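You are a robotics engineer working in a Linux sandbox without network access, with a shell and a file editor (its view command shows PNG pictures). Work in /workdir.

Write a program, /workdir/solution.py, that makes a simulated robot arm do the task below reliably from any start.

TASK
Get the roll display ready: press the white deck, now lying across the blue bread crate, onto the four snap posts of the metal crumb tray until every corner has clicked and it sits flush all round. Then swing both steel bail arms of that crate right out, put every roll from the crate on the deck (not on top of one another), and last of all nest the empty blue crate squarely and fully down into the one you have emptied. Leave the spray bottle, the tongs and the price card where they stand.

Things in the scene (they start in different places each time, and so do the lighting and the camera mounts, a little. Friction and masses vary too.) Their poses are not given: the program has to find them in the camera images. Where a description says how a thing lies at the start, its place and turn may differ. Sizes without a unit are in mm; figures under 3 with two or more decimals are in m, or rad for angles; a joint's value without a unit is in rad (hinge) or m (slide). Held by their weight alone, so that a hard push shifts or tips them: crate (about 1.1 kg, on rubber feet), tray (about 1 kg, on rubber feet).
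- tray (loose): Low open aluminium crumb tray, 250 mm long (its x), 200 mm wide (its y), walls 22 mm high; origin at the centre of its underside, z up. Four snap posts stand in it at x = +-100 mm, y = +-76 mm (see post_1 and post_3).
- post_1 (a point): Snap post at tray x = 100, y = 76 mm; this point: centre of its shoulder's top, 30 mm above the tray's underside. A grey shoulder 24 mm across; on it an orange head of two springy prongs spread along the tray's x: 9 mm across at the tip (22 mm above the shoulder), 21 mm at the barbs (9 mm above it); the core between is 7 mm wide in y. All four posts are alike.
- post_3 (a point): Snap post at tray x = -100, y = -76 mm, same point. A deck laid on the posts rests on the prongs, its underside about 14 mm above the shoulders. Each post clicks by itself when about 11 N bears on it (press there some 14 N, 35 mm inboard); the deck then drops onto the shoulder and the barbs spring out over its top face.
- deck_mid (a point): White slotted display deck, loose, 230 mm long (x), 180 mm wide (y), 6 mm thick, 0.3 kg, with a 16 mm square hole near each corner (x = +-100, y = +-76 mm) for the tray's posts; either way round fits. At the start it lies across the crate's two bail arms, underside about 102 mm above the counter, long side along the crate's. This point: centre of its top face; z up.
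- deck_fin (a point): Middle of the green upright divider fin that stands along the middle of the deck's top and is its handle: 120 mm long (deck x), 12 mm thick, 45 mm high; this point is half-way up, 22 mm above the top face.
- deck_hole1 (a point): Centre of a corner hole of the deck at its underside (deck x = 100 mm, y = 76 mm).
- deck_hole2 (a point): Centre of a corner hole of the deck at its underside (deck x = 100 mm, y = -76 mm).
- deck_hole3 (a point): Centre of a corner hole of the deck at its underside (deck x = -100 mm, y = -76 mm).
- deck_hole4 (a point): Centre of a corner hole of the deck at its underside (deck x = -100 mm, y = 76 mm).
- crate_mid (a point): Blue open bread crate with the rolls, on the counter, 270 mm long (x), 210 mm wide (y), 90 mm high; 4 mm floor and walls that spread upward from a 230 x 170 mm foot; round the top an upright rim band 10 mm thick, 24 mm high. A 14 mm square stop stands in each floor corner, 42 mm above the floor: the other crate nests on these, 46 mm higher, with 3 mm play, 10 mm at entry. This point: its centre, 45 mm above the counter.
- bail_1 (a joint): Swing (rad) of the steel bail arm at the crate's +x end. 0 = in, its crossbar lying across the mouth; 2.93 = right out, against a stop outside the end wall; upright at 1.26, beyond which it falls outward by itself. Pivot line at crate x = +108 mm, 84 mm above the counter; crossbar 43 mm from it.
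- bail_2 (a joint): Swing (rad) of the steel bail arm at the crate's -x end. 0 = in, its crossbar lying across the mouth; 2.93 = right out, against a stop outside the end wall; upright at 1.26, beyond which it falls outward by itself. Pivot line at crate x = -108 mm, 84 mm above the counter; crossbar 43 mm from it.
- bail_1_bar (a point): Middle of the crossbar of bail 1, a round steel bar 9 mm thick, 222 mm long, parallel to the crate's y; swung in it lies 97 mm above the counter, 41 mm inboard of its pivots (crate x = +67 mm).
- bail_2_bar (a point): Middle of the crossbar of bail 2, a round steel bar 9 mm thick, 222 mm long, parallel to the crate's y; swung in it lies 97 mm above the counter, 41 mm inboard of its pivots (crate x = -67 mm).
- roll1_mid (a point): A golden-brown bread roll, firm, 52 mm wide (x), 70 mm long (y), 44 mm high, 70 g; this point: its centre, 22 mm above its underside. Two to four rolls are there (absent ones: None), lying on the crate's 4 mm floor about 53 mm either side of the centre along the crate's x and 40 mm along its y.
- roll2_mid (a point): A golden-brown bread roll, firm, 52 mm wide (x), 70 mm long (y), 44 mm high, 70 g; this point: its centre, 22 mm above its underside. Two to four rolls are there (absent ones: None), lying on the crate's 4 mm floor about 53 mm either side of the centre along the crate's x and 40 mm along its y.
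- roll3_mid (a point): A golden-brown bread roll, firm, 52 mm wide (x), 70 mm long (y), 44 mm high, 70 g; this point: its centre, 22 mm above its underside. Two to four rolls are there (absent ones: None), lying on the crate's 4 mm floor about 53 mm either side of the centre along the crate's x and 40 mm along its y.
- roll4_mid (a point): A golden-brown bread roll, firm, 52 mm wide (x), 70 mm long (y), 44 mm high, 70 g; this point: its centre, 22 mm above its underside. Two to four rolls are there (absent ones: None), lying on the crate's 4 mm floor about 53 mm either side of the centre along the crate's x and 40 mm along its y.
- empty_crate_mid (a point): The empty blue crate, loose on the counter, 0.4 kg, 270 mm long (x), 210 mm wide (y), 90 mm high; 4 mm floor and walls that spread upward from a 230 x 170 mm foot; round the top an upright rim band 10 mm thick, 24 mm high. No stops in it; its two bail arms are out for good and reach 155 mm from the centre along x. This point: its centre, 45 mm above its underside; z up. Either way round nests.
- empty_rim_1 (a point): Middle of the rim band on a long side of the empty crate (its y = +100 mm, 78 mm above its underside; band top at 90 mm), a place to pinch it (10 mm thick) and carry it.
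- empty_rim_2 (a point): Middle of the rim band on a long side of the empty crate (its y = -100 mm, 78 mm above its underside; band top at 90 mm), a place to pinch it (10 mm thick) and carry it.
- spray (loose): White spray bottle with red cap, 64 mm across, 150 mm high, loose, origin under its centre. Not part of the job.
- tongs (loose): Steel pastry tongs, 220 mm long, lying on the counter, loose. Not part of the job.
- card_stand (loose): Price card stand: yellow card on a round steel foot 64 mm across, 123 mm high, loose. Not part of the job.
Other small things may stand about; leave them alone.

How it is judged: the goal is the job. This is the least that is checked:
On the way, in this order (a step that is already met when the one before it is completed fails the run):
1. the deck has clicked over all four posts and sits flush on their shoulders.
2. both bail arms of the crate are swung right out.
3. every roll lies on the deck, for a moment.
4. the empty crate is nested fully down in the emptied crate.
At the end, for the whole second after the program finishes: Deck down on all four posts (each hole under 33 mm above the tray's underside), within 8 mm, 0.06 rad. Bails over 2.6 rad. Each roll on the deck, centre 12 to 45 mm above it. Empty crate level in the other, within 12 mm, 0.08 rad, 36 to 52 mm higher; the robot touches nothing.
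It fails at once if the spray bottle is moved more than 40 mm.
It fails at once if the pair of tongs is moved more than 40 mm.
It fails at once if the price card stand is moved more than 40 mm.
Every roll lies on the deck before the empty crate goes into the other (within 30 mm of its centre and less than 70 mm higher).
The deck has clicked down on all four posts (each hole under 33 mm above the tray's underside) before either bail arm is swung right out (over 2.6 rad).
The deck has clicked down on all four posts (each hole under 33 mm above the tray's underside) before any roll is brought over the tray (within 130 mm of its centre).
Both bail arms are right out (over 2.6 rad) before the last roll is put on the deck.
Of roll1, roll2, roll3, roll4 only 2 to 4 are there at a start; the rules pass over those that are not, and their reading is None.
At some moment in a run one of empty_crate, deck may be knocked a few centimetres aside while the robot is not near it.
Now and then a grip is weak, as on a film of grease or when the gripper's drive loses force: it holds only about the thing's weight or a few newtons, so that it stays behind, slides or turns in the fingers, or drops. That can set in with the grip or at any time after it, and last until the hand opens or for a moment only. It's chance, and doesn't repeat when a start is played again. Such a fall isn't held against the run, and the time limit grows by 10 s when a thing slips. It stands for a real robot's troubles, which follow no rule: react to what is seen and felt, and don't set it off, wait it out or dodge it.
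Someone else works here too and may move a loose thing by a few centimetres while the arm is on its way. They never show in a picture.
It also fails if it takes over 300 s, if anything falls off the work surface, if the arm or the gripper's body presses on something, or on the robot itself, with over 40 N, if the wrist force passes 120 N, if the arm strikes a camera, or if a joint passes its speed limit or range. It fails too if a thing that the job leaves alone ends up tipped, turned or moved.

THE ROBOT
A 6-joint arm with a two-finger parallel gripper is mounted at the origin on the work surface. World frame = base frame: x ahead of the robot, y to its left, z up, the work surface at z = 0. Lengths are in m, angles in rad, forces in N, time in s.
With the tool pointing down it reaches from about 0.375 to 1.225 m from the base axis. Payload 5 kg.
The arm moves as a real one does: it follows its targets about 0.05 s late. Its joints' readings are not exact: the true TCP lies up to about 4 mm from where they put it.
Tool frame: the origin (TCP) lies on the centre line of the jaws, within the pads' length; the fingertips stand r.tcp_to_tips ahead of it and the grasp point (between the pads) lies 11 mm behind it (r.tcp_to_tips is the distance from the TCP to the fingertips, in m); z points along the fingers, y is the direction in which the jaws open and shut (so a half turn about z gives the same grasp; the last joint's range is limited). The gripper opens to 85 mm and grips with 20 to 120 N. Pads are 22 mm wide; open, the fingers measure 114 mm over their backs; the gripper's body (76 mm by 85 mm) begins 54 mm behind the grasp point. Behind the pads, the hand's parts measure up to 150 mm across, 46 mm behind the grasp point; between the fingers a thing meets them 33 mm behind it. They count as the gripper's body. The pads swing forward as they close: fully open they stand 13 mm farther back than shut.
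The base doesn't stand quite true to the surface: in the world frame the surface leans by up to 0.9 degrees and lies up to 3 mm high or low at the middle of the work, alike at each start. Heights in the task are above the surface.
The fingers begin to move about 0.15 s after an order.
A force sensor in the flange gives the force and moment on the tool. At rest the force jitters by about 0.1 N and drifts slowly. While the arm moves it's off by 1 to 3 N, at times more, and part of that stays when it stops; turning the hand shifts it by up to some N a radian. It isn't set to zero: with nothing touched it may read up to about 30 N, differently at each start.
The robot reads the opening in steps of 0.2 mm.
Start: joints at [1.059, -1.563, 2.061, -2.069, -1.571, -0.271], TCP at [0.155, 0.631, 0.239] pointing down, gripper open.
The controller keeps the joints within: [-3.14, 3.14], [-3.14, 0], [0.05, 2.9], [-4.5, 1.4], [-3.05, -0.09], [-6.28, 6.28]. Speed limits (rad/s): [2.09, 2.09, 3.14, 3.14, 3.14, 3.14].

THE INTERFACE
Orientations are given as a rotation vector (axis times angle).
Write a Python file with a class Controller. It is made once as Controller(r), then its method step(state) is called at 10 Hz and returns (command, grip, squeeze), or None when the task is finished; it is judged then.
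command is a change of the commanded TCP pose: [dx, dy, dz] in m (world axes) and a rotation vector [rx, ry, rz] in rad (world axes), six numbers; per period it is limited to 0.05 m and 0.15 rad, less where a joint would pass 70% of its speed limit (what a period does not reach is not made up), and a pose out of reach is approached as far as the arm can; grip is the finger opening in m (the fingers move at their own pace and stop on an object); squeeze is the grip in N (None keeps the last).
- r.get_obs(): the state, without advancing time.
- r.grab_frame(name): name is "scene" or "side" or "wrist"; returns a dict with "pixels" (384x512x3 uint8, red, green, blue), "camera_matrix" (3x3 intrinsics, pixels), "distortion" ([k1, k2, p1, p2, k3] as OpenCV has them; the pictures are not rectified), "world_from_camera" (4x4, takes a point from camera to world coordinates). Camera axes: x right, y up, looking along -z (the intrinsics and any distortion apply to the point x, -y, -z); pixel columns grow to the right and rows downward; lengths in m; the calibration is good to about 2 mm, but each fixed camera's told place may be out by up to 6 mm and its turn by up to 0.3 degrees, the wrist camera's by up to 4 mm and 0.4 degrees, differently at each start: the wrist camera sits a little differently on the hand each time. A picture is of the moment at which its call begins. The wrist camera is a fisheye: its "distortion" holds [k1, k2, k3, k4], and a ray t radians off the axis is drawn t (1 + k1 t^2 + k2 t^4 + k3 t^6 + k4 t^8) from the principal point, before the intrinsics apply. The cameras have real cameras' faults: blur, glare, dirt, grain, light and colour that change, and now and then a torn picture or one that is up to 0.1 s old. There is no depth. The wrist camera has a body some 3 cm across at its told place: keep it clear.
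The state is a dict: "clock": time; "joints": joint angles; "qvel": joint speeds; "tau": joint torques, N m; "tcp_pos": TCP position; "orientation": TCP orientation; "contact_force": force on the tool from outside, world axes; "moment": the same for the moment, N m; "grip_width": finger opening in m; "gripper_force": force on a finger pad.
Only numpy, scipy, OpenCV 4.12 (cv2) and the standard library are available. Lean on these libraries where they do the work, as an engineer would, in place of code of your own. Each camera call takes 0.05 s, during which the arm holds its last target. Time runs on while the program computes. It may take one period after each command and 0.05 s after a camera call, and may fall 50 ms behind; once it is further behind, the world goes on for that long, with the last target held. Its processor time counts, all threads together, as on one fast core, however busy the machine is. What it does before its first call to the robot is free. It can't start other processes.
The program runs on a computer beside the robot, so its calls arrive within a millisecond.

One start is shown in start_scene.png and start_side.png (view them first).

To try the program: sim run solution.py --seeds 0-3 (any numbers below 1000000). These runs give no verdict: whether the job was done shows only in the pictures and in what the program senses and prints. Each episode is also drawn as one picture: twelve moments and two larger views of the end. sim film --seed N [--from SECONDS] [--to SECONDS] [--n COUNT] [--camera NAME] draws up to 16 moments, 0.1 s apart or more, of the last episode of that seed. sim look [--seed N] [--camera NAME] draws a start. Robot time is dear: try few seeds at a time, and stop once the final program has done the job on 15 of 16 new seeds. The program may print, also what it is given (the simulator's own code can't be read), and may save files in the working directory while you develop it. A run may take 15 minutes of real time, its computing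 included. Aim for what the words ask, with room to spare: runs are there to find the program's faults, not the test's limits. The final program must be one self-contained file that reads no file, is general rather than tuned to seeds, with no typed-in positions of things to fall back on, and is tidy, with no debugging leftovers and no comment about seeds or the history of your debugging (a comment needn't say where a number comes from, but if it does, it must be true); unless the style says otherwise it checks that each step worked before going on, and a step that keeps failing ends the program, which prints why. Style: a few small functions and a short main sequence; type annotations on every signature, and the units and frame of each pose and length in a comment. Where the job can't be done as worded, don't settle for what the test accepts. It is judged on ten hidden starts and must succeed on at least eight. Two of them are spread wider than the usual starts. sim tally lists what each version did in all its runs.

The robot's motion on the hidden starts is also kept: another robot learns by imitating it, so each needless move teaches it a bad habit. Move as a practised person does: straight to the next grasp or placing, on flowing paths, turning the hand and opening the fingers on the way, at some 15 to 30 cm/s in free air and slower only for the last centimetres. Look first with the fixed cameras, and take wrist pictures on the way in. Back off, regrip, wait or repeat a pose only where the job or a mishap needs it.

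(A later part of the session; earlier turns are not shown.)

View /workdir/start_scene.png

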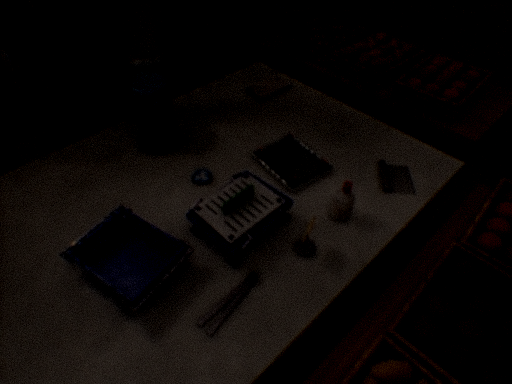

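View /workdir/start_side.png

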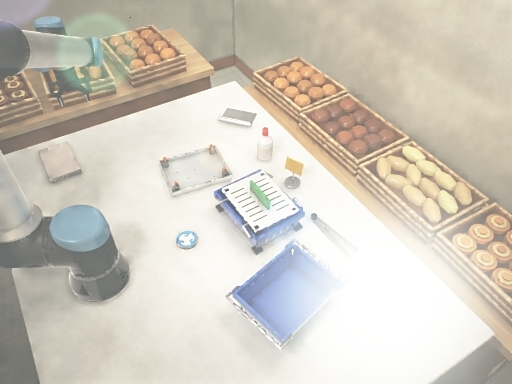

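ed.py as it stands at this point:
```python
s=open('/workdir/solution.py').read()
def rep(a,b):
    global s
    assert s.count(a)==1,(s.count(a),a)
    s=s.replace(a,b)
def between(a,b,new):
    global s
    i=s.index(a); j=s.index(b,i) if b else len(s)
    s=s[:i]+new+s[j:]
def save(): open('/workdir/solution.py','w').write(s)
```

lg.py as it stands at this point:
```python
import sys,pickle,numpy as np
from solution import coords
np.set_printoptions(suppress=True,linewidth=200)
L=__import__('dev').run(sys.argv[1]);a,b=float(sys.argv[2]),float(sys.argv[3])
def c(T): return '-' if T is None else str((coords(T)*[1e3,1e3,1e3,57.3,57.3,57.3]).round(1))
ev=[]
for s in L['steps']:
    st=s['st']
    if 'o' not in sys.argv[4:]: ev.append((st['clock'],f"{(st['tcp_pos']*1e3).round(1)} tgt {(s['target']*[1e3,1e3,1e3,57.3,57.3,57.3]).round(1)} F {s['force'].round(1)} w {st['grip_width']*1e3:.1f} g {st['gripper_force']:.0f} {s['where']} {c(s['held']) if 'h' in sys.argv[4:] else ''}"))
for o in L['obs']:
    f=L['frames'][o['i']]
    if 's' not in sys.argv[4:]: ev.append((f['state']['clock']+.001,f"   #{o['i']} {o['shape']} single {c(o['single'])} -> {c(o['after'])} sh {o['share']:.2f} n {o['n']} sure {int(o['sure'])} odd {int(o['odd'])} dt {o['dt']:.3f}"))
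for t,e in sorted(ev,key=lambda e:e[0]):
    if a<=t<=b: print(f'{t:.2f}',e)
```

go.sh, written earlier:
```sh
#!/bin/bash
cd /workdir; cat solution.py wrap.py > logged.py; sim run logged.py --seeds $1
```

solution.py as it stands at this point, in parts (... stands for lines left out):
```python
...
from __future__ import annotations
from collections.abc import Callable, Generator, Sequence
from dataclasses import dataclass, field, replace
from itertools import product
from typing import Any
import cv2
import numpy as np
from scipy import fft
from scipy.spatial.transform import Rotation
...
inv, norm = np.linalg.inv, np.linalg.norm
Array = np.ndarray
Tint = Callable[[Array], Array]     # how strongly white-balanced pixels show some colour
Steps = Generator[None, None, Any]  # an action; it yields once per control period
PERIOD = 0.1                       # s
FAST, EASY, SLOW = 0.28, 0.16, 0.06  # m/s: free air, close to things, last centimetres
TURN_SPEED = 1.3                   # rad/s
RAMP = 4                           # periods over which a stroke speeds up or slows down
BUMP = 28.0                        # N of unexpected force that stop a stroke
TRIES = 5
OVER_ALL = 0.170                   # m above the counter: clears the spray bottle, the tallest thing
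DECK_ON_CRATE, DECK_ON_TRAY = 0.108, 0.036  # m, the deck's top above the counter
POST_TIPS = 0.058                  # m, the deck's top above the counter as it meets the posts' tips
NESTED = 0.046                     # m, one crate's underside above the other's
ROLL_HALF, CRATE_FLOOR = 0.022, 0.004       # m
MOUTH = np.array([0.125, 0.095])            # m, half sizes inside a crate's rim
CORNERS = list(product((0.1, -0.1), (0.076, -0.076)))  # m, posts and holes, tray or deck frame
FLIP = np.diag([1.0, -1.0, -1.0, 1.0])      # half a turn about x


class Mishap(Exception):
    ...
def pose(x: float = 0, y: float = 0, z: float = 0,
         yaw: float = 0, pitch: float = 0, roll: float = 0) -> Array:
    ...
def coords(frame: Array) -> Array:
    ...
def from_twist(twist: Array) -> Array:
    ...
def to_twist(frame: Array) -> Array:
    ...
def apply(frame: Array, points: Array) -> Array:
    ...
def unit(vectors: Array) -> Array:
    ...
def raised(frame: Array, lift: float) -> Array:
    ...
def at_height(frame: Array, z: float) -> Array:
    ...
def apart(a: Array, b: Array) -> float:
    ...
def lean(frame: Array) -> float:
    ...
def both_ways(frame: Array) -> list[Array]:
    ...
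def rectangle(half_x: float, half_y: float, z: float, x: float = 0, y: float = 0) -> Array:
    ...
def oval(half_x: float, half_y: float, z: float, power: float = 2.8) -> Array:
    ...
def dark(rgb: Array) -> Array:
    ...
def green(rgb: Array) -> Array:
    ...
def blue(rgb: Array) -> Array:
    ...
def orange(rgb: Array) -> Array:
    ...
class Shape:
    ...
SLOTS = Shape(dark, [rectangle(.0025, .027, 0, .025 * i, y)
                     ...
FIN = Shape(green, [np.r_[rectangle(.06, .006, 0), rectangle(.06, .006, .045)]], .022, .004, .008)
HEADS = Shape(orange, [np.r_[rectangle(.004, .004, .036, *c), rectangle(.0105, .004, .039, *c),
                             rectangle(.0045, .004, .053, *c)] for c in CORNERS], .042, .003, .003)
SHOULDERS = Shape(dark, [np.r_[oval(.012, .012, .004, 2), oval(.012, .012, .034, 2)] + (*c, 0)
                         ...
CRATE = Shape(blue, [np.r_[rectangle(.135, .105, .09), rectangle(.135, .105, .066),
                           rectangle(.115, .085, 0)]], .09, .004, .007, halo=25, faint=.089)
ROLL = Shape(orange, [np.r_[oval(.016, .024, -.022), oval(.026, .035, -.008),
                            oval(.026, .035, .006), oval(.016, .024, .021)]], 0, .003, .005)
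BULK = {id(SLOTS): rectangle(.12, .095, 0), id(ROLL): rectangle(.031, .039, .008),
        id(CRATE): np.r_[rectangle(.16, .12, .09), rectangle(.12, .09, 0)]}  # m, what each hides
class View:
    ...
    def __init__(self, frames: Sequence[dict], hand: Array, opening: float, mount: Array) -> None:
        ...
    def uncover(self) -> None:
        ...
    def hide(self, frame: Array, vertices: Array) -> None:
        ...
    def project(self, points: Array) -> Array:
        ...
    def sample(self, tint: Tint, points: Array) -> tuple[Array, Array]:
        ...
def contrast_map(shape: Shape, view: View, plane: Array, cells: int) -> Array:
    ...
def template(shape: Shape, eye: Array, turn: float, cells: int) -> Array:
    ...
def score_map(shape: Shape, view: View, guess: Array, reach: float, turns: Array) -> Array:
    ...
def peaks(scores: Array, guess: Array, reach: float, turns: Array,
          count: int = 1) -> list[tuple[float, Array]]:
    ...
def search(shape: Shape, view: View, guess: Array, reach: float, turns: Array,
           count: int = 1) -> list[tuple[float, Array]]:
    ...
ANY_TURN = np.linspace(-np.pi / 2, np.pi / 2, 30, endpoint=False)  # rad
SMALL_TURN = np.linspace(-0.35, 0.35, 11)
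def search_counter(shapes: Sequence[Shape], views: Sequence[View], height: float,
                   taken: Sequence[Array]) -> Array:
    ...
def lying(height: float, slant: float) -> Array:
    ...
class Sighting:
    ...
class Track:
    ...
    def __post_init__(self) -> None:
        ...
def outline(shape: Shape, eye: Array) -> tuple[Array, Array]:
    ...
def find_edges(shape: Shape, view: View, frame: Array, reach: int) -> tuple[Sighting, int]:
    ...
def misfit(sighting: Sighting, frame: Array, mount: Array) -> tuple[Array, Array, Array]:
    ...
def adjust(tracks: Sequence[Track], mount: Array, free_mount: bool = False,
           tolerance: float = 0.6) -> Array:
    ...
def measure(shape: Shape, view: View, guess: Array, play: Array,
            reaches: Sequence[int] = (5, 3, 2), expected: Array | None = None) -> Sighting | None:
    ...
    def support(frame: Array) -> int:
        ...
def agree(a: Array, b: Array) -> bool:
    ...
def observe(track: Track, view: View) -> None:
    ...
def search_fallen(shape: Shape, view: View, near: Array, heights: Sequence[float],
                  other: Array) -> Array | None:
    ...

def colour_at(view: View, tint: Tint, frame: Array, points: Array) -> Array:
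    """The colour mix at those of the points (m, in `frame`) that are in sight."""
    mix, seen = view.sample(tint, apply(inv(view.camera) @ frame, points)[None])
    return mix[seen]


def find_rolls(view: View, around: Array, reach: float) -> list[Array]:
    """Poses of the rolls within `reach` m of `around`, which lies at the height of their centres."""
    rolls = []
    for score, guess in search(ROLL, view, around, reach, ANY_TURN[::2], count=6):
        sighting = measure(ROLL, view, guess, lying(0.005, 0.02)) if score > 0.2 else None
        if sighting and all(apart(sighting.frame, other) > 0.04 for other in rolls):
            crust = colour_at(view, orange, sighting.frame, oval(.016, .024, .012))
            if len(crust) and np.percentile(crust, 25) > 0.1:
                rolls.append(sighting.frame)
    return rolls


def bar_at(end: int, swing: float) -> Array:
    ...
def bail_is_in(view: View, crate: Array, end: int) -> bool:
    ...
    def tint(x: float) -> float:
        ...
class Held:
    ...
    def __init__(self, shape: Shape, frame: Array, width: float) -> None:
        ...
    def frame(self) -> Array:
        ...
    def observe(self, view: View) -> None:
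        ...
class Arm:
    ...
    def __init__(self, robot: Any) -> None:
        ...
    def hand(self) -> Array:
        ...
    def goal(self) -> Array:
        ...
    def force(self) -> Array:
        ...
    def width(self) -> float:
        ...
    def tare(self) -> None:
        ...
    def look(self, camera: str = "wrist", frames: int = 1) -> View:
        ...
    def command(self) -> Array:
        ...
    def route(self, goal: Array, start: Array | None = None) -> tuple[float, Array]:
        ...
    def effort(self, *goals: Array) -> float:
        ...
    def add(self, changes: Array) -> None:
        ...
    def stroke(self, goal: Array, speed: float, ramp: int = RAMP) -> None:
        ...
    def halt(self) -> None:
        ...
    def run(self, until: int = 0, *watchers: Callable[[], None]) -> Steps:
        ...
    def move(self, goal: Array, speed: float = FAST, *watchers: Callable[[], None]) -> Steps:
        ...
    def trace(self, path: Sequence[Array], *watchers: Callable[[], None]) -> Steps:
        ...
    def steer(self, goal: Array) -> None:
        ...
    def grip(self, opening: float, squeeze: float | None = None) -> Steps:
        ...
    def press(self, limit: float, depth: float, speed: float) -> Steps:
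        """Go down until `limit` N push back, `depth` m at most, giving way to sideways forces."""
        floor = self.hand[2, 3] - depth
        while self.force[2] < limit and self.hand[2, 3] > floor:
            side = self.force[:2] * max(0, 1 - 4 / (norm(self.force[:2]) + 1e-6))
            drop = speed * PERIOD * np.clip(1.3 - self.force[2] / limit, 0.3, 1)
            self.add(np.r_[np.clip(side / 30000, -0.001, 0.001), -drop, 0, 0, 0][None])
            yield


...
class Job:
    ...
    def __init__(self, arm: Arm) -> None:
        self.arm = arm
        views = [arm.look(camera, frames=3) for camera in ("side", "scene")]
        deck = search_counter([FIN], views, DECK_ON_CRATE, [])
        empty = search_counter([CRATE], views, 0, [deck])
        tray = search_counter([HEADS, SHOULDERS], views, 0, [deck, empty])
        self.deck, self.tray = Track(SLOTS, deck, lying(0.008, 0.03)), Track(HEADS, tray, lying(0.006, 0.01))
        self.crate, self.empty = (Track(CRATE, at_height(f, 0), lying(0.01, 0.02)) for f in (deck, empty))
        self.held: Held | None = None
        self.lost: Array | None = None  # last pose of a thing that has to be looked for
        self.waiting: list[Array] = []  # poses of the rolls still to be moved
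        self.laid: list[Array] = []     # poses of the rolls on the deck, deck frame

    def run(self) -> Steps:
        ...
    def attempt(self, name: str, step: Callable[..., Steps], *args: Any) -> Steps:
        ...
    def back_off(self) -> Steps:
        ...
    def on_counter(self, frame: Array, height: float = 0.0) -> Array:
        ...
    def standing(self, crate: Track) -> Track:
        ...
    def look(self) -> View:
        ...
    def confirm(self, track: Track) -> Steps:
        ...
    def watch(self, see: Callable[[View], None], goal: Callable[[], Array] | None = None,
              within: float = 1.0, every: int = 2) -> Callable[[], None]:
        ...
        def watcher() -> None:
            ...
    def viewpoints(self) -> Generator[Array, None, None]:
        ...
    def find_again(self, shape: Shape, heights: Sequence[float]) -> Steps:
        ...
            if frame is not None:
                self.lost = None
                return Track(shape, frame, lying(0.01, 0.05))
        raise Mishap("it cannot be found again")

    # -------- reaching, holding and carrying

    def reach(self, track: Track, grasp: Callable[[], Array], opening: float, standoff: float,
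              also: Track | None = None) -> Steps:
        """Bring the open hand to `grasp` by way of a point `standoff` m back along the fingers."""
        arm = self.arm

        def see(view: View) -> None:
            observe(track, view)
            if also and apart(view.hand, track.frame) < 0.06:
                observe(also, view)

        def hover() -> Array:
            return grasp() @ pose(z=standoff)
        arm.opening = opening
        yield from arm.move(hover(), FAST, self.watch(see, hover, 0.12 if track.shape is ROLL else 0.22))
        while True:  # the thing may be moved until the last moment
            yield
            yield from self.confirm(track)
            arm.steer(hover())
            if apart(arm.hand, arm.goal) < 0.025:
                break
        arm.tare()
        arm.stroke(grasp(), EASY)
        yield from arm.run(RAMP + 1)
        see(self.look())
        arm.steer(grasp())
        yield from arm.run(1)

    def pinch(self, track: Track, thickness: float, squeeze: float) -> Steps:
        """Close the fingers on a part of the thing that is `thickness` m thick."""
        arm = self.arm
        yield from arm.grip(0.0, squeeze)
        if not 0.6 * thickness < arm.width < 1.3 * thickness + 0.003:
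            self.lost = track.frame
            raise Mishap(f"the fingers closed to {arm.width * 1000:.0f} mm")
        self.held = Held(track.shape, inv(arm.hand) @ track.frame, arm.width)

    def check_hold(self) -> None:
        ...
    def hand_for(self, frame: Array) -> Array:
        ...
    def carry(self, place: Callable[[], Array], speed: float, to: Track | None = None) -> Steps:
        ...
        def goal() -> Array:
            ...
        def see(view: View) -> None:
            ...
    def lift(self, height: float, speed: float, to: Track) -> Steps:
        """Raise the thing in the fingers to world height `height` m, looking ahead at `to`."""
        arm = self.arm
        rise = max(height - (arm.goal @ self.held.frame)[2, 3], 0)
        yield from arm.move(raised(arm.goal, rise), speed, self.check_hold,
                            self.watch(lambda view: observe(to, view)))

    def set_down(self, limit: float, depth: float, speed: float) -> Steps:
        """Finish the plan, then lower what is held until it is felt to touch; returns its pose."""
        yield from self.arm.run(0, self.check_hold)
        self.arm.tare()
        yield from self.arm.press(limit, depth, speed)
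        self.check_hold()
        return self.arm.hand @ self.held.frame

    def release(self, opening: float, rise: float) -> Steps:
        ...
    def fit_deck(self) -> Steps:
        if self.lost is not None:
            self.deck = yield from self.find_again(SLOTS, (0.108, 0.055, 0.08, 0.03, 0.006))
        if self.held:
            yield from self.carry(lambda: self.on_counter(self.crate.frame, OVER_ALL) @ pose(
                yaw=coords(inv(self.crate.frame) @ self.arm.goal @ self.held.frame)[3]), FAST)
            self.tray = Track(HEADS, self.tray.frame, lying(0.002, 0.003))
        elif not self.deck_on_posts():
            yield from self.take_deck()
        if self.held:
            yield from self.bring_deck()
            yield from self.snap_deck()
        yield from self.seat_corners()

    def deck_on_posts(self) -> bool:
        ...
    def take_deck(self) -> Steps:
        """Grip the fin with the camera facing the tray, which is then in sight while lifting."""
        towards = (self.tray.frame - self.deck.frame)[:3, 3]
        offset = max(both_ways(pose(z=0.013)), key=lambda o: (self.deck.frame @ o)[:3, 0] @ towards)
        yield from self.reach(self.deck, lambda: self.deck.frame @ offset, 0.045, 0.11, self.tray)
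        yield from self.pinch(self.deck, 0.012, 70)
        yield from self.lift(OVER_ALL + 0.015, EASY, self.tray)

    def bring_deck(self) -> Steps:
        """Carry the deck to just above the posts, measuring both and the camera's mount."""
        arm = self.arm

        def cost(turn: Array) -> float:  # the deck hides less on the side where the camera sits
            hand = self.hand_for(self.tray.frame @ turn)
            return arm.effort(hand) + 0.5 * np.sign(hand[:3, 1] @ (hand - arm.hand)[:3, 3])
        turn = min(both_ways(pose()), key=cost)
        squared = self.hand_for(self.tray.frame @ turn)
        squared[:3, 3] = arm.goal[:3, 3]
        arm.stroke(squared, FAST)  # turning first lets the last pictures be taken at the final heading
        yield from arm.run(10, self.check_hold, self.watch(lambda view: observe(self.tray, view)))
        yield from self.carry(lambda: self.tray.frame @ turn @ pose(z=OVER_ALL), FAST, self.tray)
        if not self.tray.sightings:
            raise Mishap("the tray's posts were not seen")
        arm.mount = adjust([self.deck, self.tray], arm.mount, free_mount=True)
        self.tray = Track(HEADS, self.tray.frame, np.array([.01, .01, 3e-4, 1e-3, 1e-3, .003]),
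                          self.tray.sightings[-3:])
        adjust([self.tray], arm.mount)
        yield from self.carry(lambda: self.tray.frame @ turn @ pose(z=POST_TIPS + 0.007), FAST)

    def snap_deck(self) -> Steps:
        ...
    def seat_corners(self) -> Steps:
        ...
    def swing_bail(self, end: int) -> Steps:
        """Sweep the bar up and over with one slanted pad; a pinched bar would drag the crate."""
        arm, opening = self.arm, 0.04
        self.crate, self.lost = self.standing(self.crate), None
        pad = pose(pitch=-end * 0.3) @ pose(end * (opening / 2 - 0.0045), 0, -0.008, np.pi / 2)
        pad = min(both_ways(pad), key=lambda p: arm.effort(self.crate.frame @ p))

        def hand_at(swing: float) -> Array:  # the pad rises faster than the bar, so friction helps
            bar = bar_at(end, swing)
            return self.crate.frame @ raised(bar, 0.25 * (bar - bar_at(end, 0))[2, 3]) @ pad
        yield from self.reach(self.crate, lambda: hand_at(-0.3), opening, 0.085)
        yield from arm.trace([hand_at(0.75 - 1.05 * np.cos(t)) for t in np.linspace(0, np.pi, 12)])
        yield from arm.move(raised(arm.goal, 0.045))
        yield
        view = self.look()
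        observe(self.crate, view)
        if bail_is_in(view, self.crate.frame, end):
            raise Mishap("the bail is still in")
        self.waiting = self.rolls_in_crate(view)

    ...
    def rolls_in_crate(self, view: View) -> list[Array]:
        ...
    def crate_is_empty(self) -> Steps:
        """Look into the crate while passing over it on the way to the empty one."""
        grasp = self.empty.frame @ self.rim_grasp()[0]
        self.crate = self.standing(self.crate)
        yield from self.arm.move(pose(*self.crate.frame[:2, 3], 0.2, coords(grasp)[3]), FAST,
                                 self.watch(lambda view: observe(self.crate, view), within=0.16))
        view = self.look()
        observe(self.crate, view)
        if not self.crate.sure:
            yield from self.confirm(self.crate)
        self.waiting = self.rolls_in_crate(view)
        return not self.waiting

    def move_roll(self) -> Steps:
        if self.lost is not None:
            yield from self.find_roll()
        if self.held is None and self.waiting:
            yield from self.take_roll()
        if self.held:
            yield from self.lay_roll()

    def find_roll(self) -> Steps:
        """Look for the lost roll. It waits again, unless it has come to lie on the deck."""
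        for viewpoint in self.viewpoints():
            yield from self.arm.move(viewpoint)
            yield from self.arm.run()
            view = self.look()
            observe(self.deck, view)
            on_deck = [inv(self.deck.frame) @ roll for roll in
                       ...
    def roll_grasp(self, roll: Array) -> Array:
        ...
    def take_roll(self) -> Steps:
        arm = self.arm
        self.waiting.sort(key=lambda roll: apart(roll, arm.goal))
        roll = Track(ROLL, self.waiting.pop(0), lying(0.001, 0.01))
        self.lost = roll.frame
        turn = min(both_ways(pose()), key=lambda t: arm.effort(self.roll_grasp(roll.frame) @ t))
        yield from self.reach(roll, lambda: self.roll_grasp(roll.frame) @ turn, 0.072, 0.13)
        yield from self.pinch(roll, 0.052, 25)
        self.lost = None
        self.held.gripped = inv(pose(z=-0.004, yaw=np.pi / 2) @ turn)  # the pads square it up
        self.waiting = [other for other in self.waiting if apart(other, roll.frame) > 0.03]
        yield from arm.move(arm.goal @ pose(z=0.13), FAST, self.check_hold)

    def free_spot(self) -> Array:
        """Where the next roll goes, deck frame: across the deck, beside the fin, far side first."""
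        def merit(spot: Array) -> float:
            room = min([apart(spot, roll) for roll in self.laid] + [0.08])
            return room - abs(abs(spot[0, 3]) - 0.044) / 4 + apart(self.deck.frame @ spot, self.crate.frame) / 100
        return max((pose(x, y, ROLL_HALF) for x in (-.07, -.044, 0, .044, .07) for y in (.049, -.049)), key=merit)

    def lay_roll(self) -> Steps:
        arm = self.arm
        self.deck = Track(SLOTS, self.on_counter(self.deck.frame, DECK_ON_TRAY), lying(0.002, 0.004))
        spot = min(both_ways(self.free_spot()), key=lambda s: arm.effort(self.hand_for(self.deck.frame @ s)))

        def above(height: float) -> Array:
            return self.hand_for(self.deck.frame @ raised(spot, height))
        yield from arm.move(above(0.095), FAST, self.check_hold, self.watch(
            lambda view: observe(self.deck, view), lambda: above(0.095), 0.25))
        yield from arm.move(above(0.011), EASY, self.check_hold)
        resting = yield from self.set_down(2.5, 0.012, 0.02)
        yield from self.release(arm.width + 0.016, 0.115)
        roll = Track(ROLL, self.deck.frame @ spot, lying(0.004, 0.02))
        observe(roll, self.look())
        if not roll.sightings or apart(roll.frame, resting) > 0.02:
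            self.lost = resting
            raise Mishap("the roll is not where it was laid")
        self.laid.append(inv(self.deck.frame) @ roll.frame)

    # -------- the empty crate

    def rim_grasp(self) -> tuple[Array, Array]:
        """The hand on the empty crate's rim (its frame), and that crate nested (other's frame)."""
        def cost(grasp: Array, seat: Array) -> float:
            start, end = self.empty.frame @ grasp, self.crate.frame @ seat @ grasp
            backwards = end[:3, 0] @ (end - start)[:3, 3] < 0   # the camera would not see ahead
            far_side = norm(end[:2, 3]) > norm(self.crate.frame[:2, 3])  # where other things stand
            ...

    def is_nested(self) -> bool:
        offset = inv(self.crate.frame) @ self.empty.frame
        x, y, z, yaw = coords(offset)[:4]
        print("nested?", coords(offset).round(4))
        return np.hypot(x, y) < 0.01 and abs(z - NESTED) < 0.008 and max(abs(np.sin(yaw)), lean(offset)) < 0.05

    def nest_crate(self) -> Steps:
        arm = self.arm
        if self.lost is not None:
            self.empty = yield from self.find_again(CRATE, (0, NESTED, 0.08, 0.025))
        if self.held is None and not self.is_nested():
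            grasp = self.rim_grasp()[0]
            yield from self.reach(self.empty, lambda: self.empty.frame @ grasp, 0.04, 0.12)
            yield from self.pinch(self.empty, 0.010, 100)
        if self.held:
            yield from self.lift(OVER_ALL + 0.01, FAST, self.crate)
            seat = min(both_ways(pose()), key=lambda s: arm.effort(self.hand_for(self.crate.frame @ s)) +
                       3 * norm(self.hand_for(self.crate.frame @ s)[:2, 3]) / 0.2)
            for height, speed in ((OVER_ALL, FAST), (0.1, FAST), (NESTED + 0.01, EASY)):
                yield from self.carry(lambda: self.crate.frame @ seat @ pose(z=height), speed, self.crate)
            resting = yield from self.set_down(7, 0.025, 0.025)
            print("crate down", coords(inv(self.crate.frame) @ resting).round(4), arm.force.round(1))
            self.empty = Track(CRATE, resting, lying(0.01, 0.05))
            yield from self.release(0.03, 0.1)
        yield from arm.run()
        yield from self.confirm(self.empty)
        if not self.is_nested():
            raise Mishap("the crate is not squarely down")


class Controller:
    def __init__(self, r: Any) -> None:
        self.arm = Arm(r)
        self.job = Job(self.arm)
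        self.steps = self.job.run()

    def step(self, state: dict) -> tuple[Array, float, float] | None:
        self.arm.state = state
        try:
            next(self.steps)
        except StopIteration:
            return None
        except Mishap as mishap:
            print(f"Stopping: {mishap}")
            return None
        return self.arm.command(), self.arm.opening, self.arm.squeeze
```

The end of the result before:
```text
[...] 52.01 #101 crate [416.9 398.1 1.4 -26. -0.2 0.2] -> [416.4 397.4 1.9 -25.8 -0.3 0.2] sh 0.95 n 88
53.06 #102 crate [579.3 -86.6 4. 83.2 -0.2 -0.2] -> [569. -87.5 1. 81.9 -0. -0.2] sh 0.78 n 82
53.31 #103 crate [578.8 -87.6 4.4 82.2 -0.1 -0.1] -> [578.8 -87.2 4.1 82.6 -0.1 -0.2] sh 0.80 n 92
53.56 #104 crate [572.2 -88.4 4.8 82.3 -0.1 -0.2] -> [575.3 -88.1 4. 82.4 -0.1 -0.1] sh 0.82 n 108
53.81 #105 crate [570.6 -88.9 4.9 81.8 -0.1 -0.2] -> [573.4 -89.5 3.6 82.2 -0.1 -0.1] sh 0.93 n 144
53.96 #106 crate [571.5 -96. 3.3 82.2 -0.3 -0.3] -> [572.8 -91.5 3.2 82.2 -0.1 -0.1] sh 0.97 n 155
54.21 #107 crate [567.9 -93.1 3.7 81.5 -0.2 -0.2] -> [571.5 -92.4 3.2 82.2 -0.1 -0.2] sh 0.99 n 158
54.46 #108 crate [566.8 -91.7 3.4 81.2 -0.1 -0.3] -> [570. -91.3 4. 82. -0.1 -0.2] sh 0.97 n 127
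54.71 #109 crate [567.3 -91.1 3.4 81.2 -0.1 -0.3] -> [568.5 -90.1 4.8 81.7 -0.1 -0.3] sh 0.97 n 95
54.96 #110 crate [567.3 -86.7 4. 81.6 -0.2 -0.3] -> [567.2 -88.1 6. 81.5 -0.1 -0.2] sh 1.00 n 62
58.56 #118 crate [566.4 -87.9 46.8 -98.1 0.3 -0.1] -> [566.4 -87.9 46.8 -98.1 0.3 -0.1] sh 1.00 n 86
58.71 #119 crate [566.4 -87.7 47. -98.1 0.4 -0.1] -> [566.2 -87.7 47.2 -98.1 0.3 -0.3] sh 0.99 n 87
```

```bash
cd /workdir; python3 - <<'E'
from ed import *
between("    def reach(","    def pinch(",'''    def reach(self, track: Track, grasp: Callable[[], Array], opening: float,
              standoffs: Sequence[float], also: Track | None = None) -> Steps:
        """Bring the open hand to `grasp`, along the fingers from the first of `standoffs` (m).

        The thing may be moved at any time, so the hand passes each standoff only once a picture
        has confirmed its pose. The track `also` is updated from the same pictures.
        """
        arm = self.arm

        def see(view: View) -> None:
            observe(track, view)
            if also and apart(view.hand, track.frame) < 0.06:
                observe(also, view)

        def hover() -> Array:
            return grasp() @ pose(z=standoff)
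        arm.opening = opening
        for standoff, speed in zip(standoffs, (FAST, EASY)):
            yield from arm.move(hover(), speed, self.watch(see, hover, 0.12 if track.shape is ROLL else 0.22))
            while not track.sure or apart(arm.hand, arm.goal) > 0.025:
                yield
                yield from self.confirm(track)
                arm.steer(hover())
        arm.tare()
        yield from arm.move(grasp(), 0.12)
        yield from arm.run(1)

''')
rep("0.045, 0.11, self.tray)","0.045, (0.11, 0.055), self.tray)")
rep("opening, 0.085)\n","opening, (0.085,))\n")
rep("0.072, 0.13)","0.072, (0.13, 0.05))")
rep("grasp, 0.04, 0.12)","grasp, 0.04, (0.12, 0.04))")
rep("    def set_down(",'''    def step_back(self, over: Array) -> Steps:
        """Carry what is held to above `over`, from where it no longer hides its destination."""
        frame = at_height(self.arm.goal @ self.held.frame, OVER_ALL)
        frame[:2, 3] = over[:2, 3]
        yield from self.carry(lambda: frame, FAST)

    def set_down(''')
between("            yield from self.carry(lambda: self.on_counter(self.crate.frame, OVER_ALL)","            self.tray = Track","            yield from self.step_back(self.crate.frame)\n")
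rep("        arm.mount = adjust([self.deck, self.tray], arm.mount, free_mount=True)\n","        if np.allclose(arm.mount, np.eye(4)):\n            arm.mount = adjust([self.deck, self.tray], arm.mount, free_mount=True)\n")
rep("within=0.16))","within=0.11))")
between("    def move_roll","    def find_roll",'''    def move_roll(self) -> Steps:
        if self.held:
            yield from self.step_back(self.crate.frame)
        elif self.lost is not None:
            yield from self.find_roll()
        if self.held is None and self.waiting:
            yield from self.take_roll()
        if self.held:
            yield from self.lay_roll()

''')
between("    def free_spot","        yield from self.release(arm.width + 0.016",'''    def free_spot(self) -> Array:
        """Where the next roll goes, deck frame: across the deck and clear of the fin, the other
        rolls and the crate's bail, which may hang over the deck's edge."""
        def merit(spot: Array) -> float:
            gaps = [np.max(np.abs(spot - roll)[:2, 3] - (0.08, 0.072)) for roll in self.laid]
            ends = apply(inv(self.crate.frame) @ self.deck.frame @ spot, oval(.026, .035, 0))
            gaps.append(np.max(np.abs(ends[:, :2]) - (0.163, 0.123), axis=1).min())
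            tried = sum(np.allclose(spot[:2, 3], other[:2, 3]) for other in self.tried)
            order = apart(self.deck.frame @ spot, self.crate.frame) / 100  # the far side first
            return min(gaps + [0]) - abs(abs(spot[0, 3]) - 0.044) / 15 - 0.01 * tried + order
        places = [(0.044, 0.049), (0.07, 0.049), (0, 0.049), (0.09, 0.028)]
        return max((pose(i * x, j * y, ROLL_HALF) for x, y in places
                    for i, j in product((1, -1), repeat=2)), key=merit)

    def lay_roll(self) -> Steps:
        arm = self.arm
        self.deck = Track(SLOTS, self.on_counter(self.deck.frame, DECK_ON_TRAY), lying(0.002, 0.004))
        towards = (self.deck.frame - self.crate.frame)[:3, 3]  # the camera is to face the deck
        spot = max(both_ways(self.free_spot()), key=lambda s: self.hand_for(self.deck.frame @ s)[:3, 0] @ towards)
        self.tried.append(spot)

        def above(height: float) -> Array:
            return self.hand_for(self.deck.frame @ raised(spot, height))
        yield from arm.move(above(0.095), FAST, self.check_hold, self.watch(
            lambda view: observe(self.deck, view), lambda: above(0.095), 0.25))
        yield from arm.move(above(0.011), EASY, self.check_hold)
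        resting = yield from self.set_down(2.5, 0.012, 0.02)
        self.tried = []
''')
rep("        self.laid: list","        self.tried: list[Array] = []    # spots where the roll in hand met something, deck frame\n        self.laid: list")
between("    def nest_crate","class Controller",'''    def nest_crate(self) -> Steps:
        if self.held:
            yield from self.step_back(self.crate.frame @ pose(x=0.36 * np.sign(
                -self.arm.goal[:3, 0] @ self.crate.frame[:3, 0])))
            self.crate = self.standing(self.crate)
            yield from self.confirm(self.crate)
        elif self.lost is not None:
            self.empty = yield from self.find_again(CRATE, (0, NESTED, 0.08, 0.025))
        if self.held is None and not self.is_nested():
            grasp = self.rim_grasp()[0]
            yield from self.reach(self.empty, lambda: self.empty.frame @ grasp, 0.04, (0.12, 0.04))
            yield from self.pinch(self.empty, 0.010, 100)
        if self.held:
            yield from self.lower_crate((yield from self.bring_crate()))
        yield from self.arm.run()
        yield from self.confirm(self.empty)
        if not self.is_nested():
            raise Mishap("the crate is not squarely down")

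    def bring_crate(self) -> Steps:
        """Carry the crate to just above the other's rim; returns its turn in the other's frame."""
        def cost(turn: Array) -> float:
            hand = self.hand_for(self.crate.frame @ turn)
            return self.arm.effort(hand) + 15 * norm(hand[:2, 3])
        glimpse = self.standing(self.crate)  # seen at a slant, so good only for telling a move
        if apart(self.arm.goal @ self.held.frame, self.crate.frame) < 0.03:
            turn = min(both_ways(pose()), key=lambda t: self.arm.effort(self.hand_for(self.crate.frame @ t)))
            yield from self.lift(CRATE_RIM + 0.01, EASY, glimpse)
        else:
            turn = min(both_ways(pose()), key=cost)
            yield from self.lift(OVER_ALL + 0.01, FAST, glimpse)
            yield from self.carry(lambda: self.crate.frame @ turn @ pose(z=OVER_ALL), FAST, glimpse)
        if len(glimpse.sightings) > 1 and apart(glimpse.frame, self.crate.frame) > 0.018:
            self.crate = glimpse
        yield from self.carry(lambda: self.crate.frame @ turn @ pose(z=CRATE_RIM + 0.008), EASY)
        return turn

    def lower_crate(self, turn: Array) -> Steps:
        """Feel the way past the rim, let the walls guide the crate, and set it on the stops."""
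        arm = self.arm

        def height() -> float:
            return (inv(self.crate.frame) @ arm.hand @ self.held.frame)[2, 3]
        yield from self.set_down(15, 0.014, 0.032)
        if arm.force[2] >= 15:
            raise Mishap("the crate came down on the other's rim")
        yield from arm.press(20, height() - NESTED - 0.012, 0.06)
        yield from arm.press(20, height() - NESTED + 0.01, 0.018)
        self.check_hold()
        self.empty = Track(CRATE, arm.hand @ self.held.frame, lying(0.01, 0.05))
        print("crate down", coords(inv(self.crate.frame) @ self.empty.frame).round(4), arm.force.round(1))
        yield from self.release(0.03, 0.1)


''')
rep("NESTED = 0.046                     # m, one crate's underside above the other's","CRATE_RIM, NESTED = 0.09, 0.046    # m above a crate's underside: its rim, a nested crate's underside")
rep("1 - 4 / (norm","1 - 2.5 / (norm"); rep("side / 30000","side / 15000")
save()
E
time ./go.sh 3-10 | grep -v "drawn\|contact\|pressed"
```

```text
seed 3: ran (63.11 s, 0.26 s of it while the program computed)
  peaks (forces smoothed over 0.04 s; joint_speed as a share of its limit): {'wrist_N': 56.78, 'joint_speed': 0.58}; upsets: ['tray was moved 25 mm at 5.2 s', 'deck knocked at 36.8 s']
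  printed:
    log d05b
    seated [-0.     -0.0019  0.0359 -3.1412  0.005   0.0015]
    nested? [ 0.5105  0.0289  0.0021 -1.1796  0.0027  0.0032]
    crate down [-0.0019  0.0001  0.0436 -0.0211 -0.0017  0.004 ] [-7.1  2.9 26.8]
    nested? [-0.001  -0.0018  0.045  -0.0293 -0.0043  0.0098]
    mount [-0.23 -1.37  0.89 -0.08  0.12  0.3 ]
seed 4: ran (49.53 s, 0.33 s of it while the program computed)
  peaks (forces smoothed over 0.04 s; joint_speed as a share of its limit): {'wrist_N': 55.86, 'joint_speed': 0.56}
  printed:
    log 7f12
    seated [-0.0004 -0.001   0.0347 -3.1415  0.0055  0.0017]
    nested? [ 0.3931  0.1113  0.0031 -0.8172  0.0012  0.0032]
    crate down [ 0.0001 -0.0006  0.0426  0.0001  0.     -0.0011] [-8.8  0.8 30.8]
    nested? [ 0.0001 -0.0034  0.0439 -0.0134 -0.0023  0.0019]
    mount [ 0.33 -0.52  0.27 -0.01 -0.1   0.59]
seed 5: ran (47.83 s, 0.28 s of it while the program computed)
  peaks (forces smoothed over 0.04 s; joint_speed as a share of its limit): {'wrist_N': 57.89, 'joint_speed': 0.57}
  printed:
    log d943
    seated [ 0.0005 -0.0003  0.0375 -3.1415 -0.0066  0.0032]
    nested? [-0.459  -0.0466 -0.0011 -1.922  -0.0003  0.003 ]
    crate down [-0.0002  0.0003  0.0474 -3.1416 -0.     -0.0002] [-8.6  1.5 25.9]
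    nested? [ 0.0003 -0.0014  0.0467  3.1403  0.0019 -0.0078]
    mount [-0.33  3.56  1.41  0.1  -0.28  0.37]
seed 6: ran (54.58 s, 0.33 s of it while the program computed)
  peaks (forces smoothed over 0.04 s; joint_speed as a share of its limit): {'wrist_N': 60.43, 'joint_speed': 0.52}; upsets: ['empty_crate knocked at 21.8 s']
  printed:
    log d9df
    seated [ 0.0006 -0.0005  0.0374  3.1411 -0.0014  0.0062]
    nested? [-0.3819  0.1132  0.002  -1.5282 -0.0005 -0.0019]
    crate down [-0.0005 -0.0008  0.0465  0.0001  0.0007 -0.0013] [-13.4   5.5  42.9]
    nested? [-0.0005 -0.0005  0.0459 -0.0003  0.0047 -0.0048]
    mount [ 0.15  0.33  1.56  0.17 -0.22  0.43]
seed 7: ran (55.93 s, 0.38 s of it while the program computed)
  peaks (forces smoothed over 0.04 s; joint_speed as a share of its limit): {'wrist_N': 56.52, 'joint_speed': 0.56}; upsets: ['empty_crate knocked at 33.3 s']
  printed:
    log 6211
    seated [-0.0011 -0.0018  0.0357  0.0001 -0.003  -0.0052]
    nested? [-0.35   -0.2092  0.0023  1.8599  0.0015 -0.    ]
    crate down [ 0.0002  0.0009  0.0455 -3.1415  0.0002 -0.0022] [-6.   2.3 24.1]
    nested? [ 0.0015  0.0065  0.0455  3.1373 -0.0068  0.0054]
    mount [ 1.44 -1.23  0.99  0.09 -0.13  0.47]
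seed 8: ran (68.88 s, 0.17 s of it while the program computed)
  peaks (forces smoothed over 0.04 s; joint_speed as a share of its limit): {'wrist_N': 52.31, 'joint_speed': 0.54}; upsets: ['tray was moved 16 mm at 8.7 s', 'deck knocked at 18.9 s']
  printed:
    log 55c3
    10.1 s, trying to fit the deck: the deck sits on the posts' tips
    seated [-0.0004  0.0003  0.0361 -0.0013  0.0073  0.0008]
    nested? [ 0.3709 -0.1796  0.0032  2.4351  0.0003 -0.0004]
    crate down [-0.0013 -0.0006  0.0454 -3.1252 -0.0022  0.006 ] [-8.3  0.2 29.4]
    nested? [-0.0012  0.      0.0462 -3.1318 -0.0043 -0.0016]
    mount [ 0.94  0.98  1.38  0.34 -0.29  0.59]
seed 9: ran (65.43 s, 0.42 s of it while the program computed)
  peaks (forces smoothed over 0.04 s; joint_speed as a share of its limit): {'wrist_N': 63.85, 'joint_speed': 0.54}; upsets: ['tray was moved 22 mm at 8.1 s', 'deck knocked at 43.2 s']
  printed:
    log 1fdb
    9.5 s, trying to fit the deck: the deck sits on the posts' tips
    seated [ 0.0007 -0.      0.0376  0.0013  0.0098  0.0001]
    nested? [ 0.3748 -0.0764  0.0003  2.2196 -0.0002 -0.0015]
    crate down [ 0.0006  0.0004  0.0466 -3.1415  0.0008 -0.0015] [-13.    3.   40.8]
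    nested? [-0.0002  0.0004  0.0454  3.1407  0.0005 -0.0039]
    mount [-1.03  0.32  1.47 -0.04 -0.17  0.38]
seed 10: ran (61.43 s, 0.38 s of it while the program computed)
  peaks (forces smoothed over 0.04 s; joint_speed as a share of its limit): {'wrist_N': 53.76, 'joint_speed': 0.55}; upsets: ['empty_crate knocked at 17.9 s']
  printed:
    log bfbf
    2.0 s, trying to fit the deck: the hand ran into something
    3.6 s, trying to fit the deck: the hand ran into something
    9.3 s, trying to fit the deck: the hand ran into something
    seated [-0.0007 -0.0012  0.0349 -3.1409 -0.0035  0.0072]
    27.8 s, trying to move a roll: the hand ran into something
    nested? [ 0.3141  0.1523  0.0037 -1.0485  0.0013  0.0005]
    crate down [-0.0003  0.0004  0.0474  0.      0.0001  0.0003] [-8.7  2.  26.7]
    nested? [-0.0001 -0.0037  0.0499  0.0086 -0.0054 -0.0162]
    mount [ 2.47 -4.11 -1.11 -0.19 -0.    0.53]
8 run

real	7m4.138s
user	0m0.075s
sys	0m0.013s
```

```bash
cd /workdir; python3 lg.py bfbf 0 4 s | ./sq | awk 'NR%3==0' ; python3 lg.py bfbf 8.8 9.4 s | ./sq;  python3 lg.py bfbf 27.4 27.9 s | ./sq; python3 lg.py d05b 44 49 s | ./sq | awk 'NR%4==0'; for k in 55c3 1fdb; do python3 lg.py $k 7.5 9.3 o | ./sq | tail -5; done
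```

View /workdir/pics/film_33_3.png

```text
0.88 [163.3 620. 239.1] tgt [179.1 598.6 238.8 65.1 -0. -0. ] F [-2.1 1. -0.1] w 79.9 g 0 /take_deck/reach/move/run 
1.18 [204. 565. 238.4] tgt [227.2 533.3 237.8 42.8 -0. -0. ] F [-8.2 3.8 1.5] w 45.1 g 0 /take_deck/reach/move/run 
1.48 [252.2 499.6 237.4] tgt [275.3 468. 236.8 20.5 -0. -0. ] F [-12.9 10.6 -0.6] w 45.1 g 0 /take_deck/reach/move/run 
1.77 [300.3 434.3 236.4] tgt [323.4 402.7 235.8 -1.8 -0. -0. ] F [-15.6 18.6 1.2] w 45.1 g 0 /take_deck/reach/move/run 
2.08 [336. 385.9 235.6] tgt [332.4 390.8 235.7 -5.8 -0. 0. ] F [-13.3 24.4 -0.8] w 45.1 g 0 back_off/grip 
2.38 [332.4 390.8 235.7] tgt [336.4 385.4 235.6 -7.7 -0. 0. ] F [-14.9 23.6 0.2] w 57.2 g 0 /take_deck/reach/move/run 
2.67 [350.8 365.8 235.3] tgt [372.3 336.6 234.9 -24.3 -0. 0. ] F [-14.7 27.8 -1.2] w 45.1 g 0 /take_deck/reach/move/run 
2.98 [397.1 303.1 234.4] tgt [420.2 271.5 233.9 -46.5 -0. 0. ] F [-9.8 35.4 0.9] w 45.1 g 0 /take_deck/reach/move/run 
3.33 [445.3 237.1 233.7] tgt [469.3 203.2 234.5 -67.5 -0.2 0.1] F [-4.4 41.6 -1.6] w 45.1 g 0 /take_deck/reach/move/run 
3.67 [482.3 185.4 235.1] tgt [478.3 190.6 234.8 -71.3 -0.3 0.2] F [3.3 39. 0.7] w 45.1 g 0 back_off/grip 
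3.98 [478.3 190.6 234.8] tgt [482.3 185.1 234.8 -73. -0.3 0.2] F [2. 41.1 0.3] w 57.2 g 0 /take_deck/reach/move/run 
8.82 [562.6 22.7 195.8] tgt [564.5 -17.4 194.6 -18.2 -0.1 0.5] F [22.9 9. -4. ] w 11.3 g 68 /bring_deck/carry/move/run 
8.97 [563.9 -4.8 194.8] tgt [565.8 -44.8 193.7 -11.2 -0.1 0.5] F [24.4 11.1 -2.7] w 11.3 g 68 /bring_deck/carry/move/run 
9.12 [565.1 -32.1 193.9] tgt [567. -72.1 192.7 -4.2 -0.2 0.4] F [26.1 13.1 -3.2] w 11.3 g 68 /bring_deck/carry/move/run 
9.28 [566.3 -59.5 192.9] tgt [566.3 -59.5 194.7 -7.3 -0.1 0.5] F [26.6 14.9 -3.8] w 11.3 g 68 back_off 
9.38 [566.7 -65.8 193.5] tgt [565.9 -53.5 195.7 -7.3 -0.1 0.5] F [27.1 12. -3.4] w 11.3 g 68 /step_back/carry/move/run 
27.43 [564.6 -121.9 149.3] tgt [556.8 -161. 149. -73.8 0.2 2.4] F [-16.3 15.9 2. ] w 58.6 g 25 /lay_roll/move/run 
27.57 [559.1 -148.7 149. ] tgt [551.4 -187.7 148.8 -79.4 0.2 1.4] F [-18.2 19.3 3.3] w 58.6 g 25 /lay_roll/move/run 
27.68 [554. -175.4 148.9] tgt [546.4 -214.1 149.1 -83. 0.2 0.7] F [-17.8 20.7 3.9] w 58.6 g 25 /lay_roll/move/run 
27.82 [548.7 -202. 148.9] tgt [548.7 -202. 152. -81.4 0.2 1. ] F [-18.4 24. 3.8] w 58.6 g 25 back_off 
44.31 [532.9 -40.6 55. ] tgt [533. -37.4 40.9 -0.9 -0. 12.8] F [0.5 0.1 -0.3] w 72.0 g 0 /take_roll/reach/move/run 
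44.71 [532.9 -34.3 27.2] tgt [533. -34.1 26.3 -0.9 -0. 12.8] F [0.5 -0.5 -0.1] w 72.0 g 0 /take_roll/pinch/grip 
45.11 [532.8 -34.8 29.5] tgt [532.9 -38.4 45.3 -0.9 -0. 12.8] F [0.5 -0.2 -2.4] w 56.2 g 25 /take_roll/move/run 
45.51 [532.8 -51.6 103.3] tgt [533. -63.1 134. -2.7 -0. 12.5] F [-0.3 1.4 -0.9] w 56.2 g 25 /lay_roll/move/run 
46.01 [536.1 -100.4 153.1] tgt [538.4 -127.1 152.8 -26.5 -0. 9.3] F [0.9 2.1 -0.2] w 56.2 g 25 /lay_roll/move/run 
46.51 [542.5 -173.8 152.4] tgt [545.1 -200.6 152.5 -55.7 -0. 5.3] F [1.3 3.2 -1.7] w 56.2 g 25 /lay_roll/move/run 
47.01 [549.5 -247.3 152.3] tgt [552.2 -274.4 152.5 -84.9 -0. 1.4] F [4.2 4.1 -1.3] w 56.2 g 25 /lay_roll/move/run 
47.46 [554.7 -300.2 136.4] tgt [554.6 -301.9 117.4 -95.9 -0. -0.1] F [6.2 3.1 -0.5] w 56.2 g 25 /lay_roll/move/run 
47.86 [554.6 -302. 83.7] tgt [554.5 -301.9 71.9 -95.9 -0. -0.1] F [7.3 2.9 -0.9] w 54.9 g 25 /lay_roll/set_down/run 
48.26 [554.7 -302.2 65.5] tgt [554.7 -302.2 65.5 -97.1 0. -0.4] F [-1.4 -1.1 8.3] w 54.9 g 25 /lay_roll/release/grip 
48.66 [554.5 -302. 68.4] tgt [554.7 -302.2 82.8 -97.1 0. -0.4] F [-0.9 0.6 0.8] w 70.9 g 0 /lay_roll/release/move/run 
7.83 #25 tray [541.9 290.3 7.1 -1.5 -0.3 0.3] -> [539. 289.6 5. -1.6 -0.6 0. ] sh 0.93 n 66 sure 1 odd 0
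7.98 #26 tray [542.6 289.3 7.3 -1.4 -0.1 0.1] -> [539. 289.6 5. -1.7 -0.6 0. ] sh 0.98 n 51 sure 1 odd 0
8.13 #27 tray [542.9 290.6 6.6 -1.6 -0.1 0.1] -> [539.1 289.6 5. -1.7 -0.6 0.1] sh 0.98 n 52 sure 1 odd 0
8.28 #28 tray [543.8 291.1 6.9 -1.5 -0.1 0.1] -> [539.1 289.6 5.1 -1.7 -0.6 0.1] sh 0.96 n 51 sure 1 odd 0
8.43 #29 tray [543.5 292.8 4.7 -1.9 -0. 0.1] -> [539.1 289.6 5.1 -1.7 -0.6 0.1] sh 0.92 n 52 sure 1 odd 0
7.53 #24 tray [522.7 332. 5.8 8. -0.1 0.1] -> [521.7 330.4 6.8 8.1 -0.3 0.3] sh 0.81 n 52 sure 1 odd 0
7.68 #25 tray [522.4 331.4 6.1 8. -0.1 0.1] -> [521.7 330.4 6.8 8.1 -0.3 0.4] sh 0.83 n 52 sure 1 odd 0
7.83 #26 tray [523.3 331.7 5.3 8.2 -0. 0.1] -> [521.8 330.5 6.8 8. -0.3 0.4] sh 0.98 n 45 sure 1 odd 0
```

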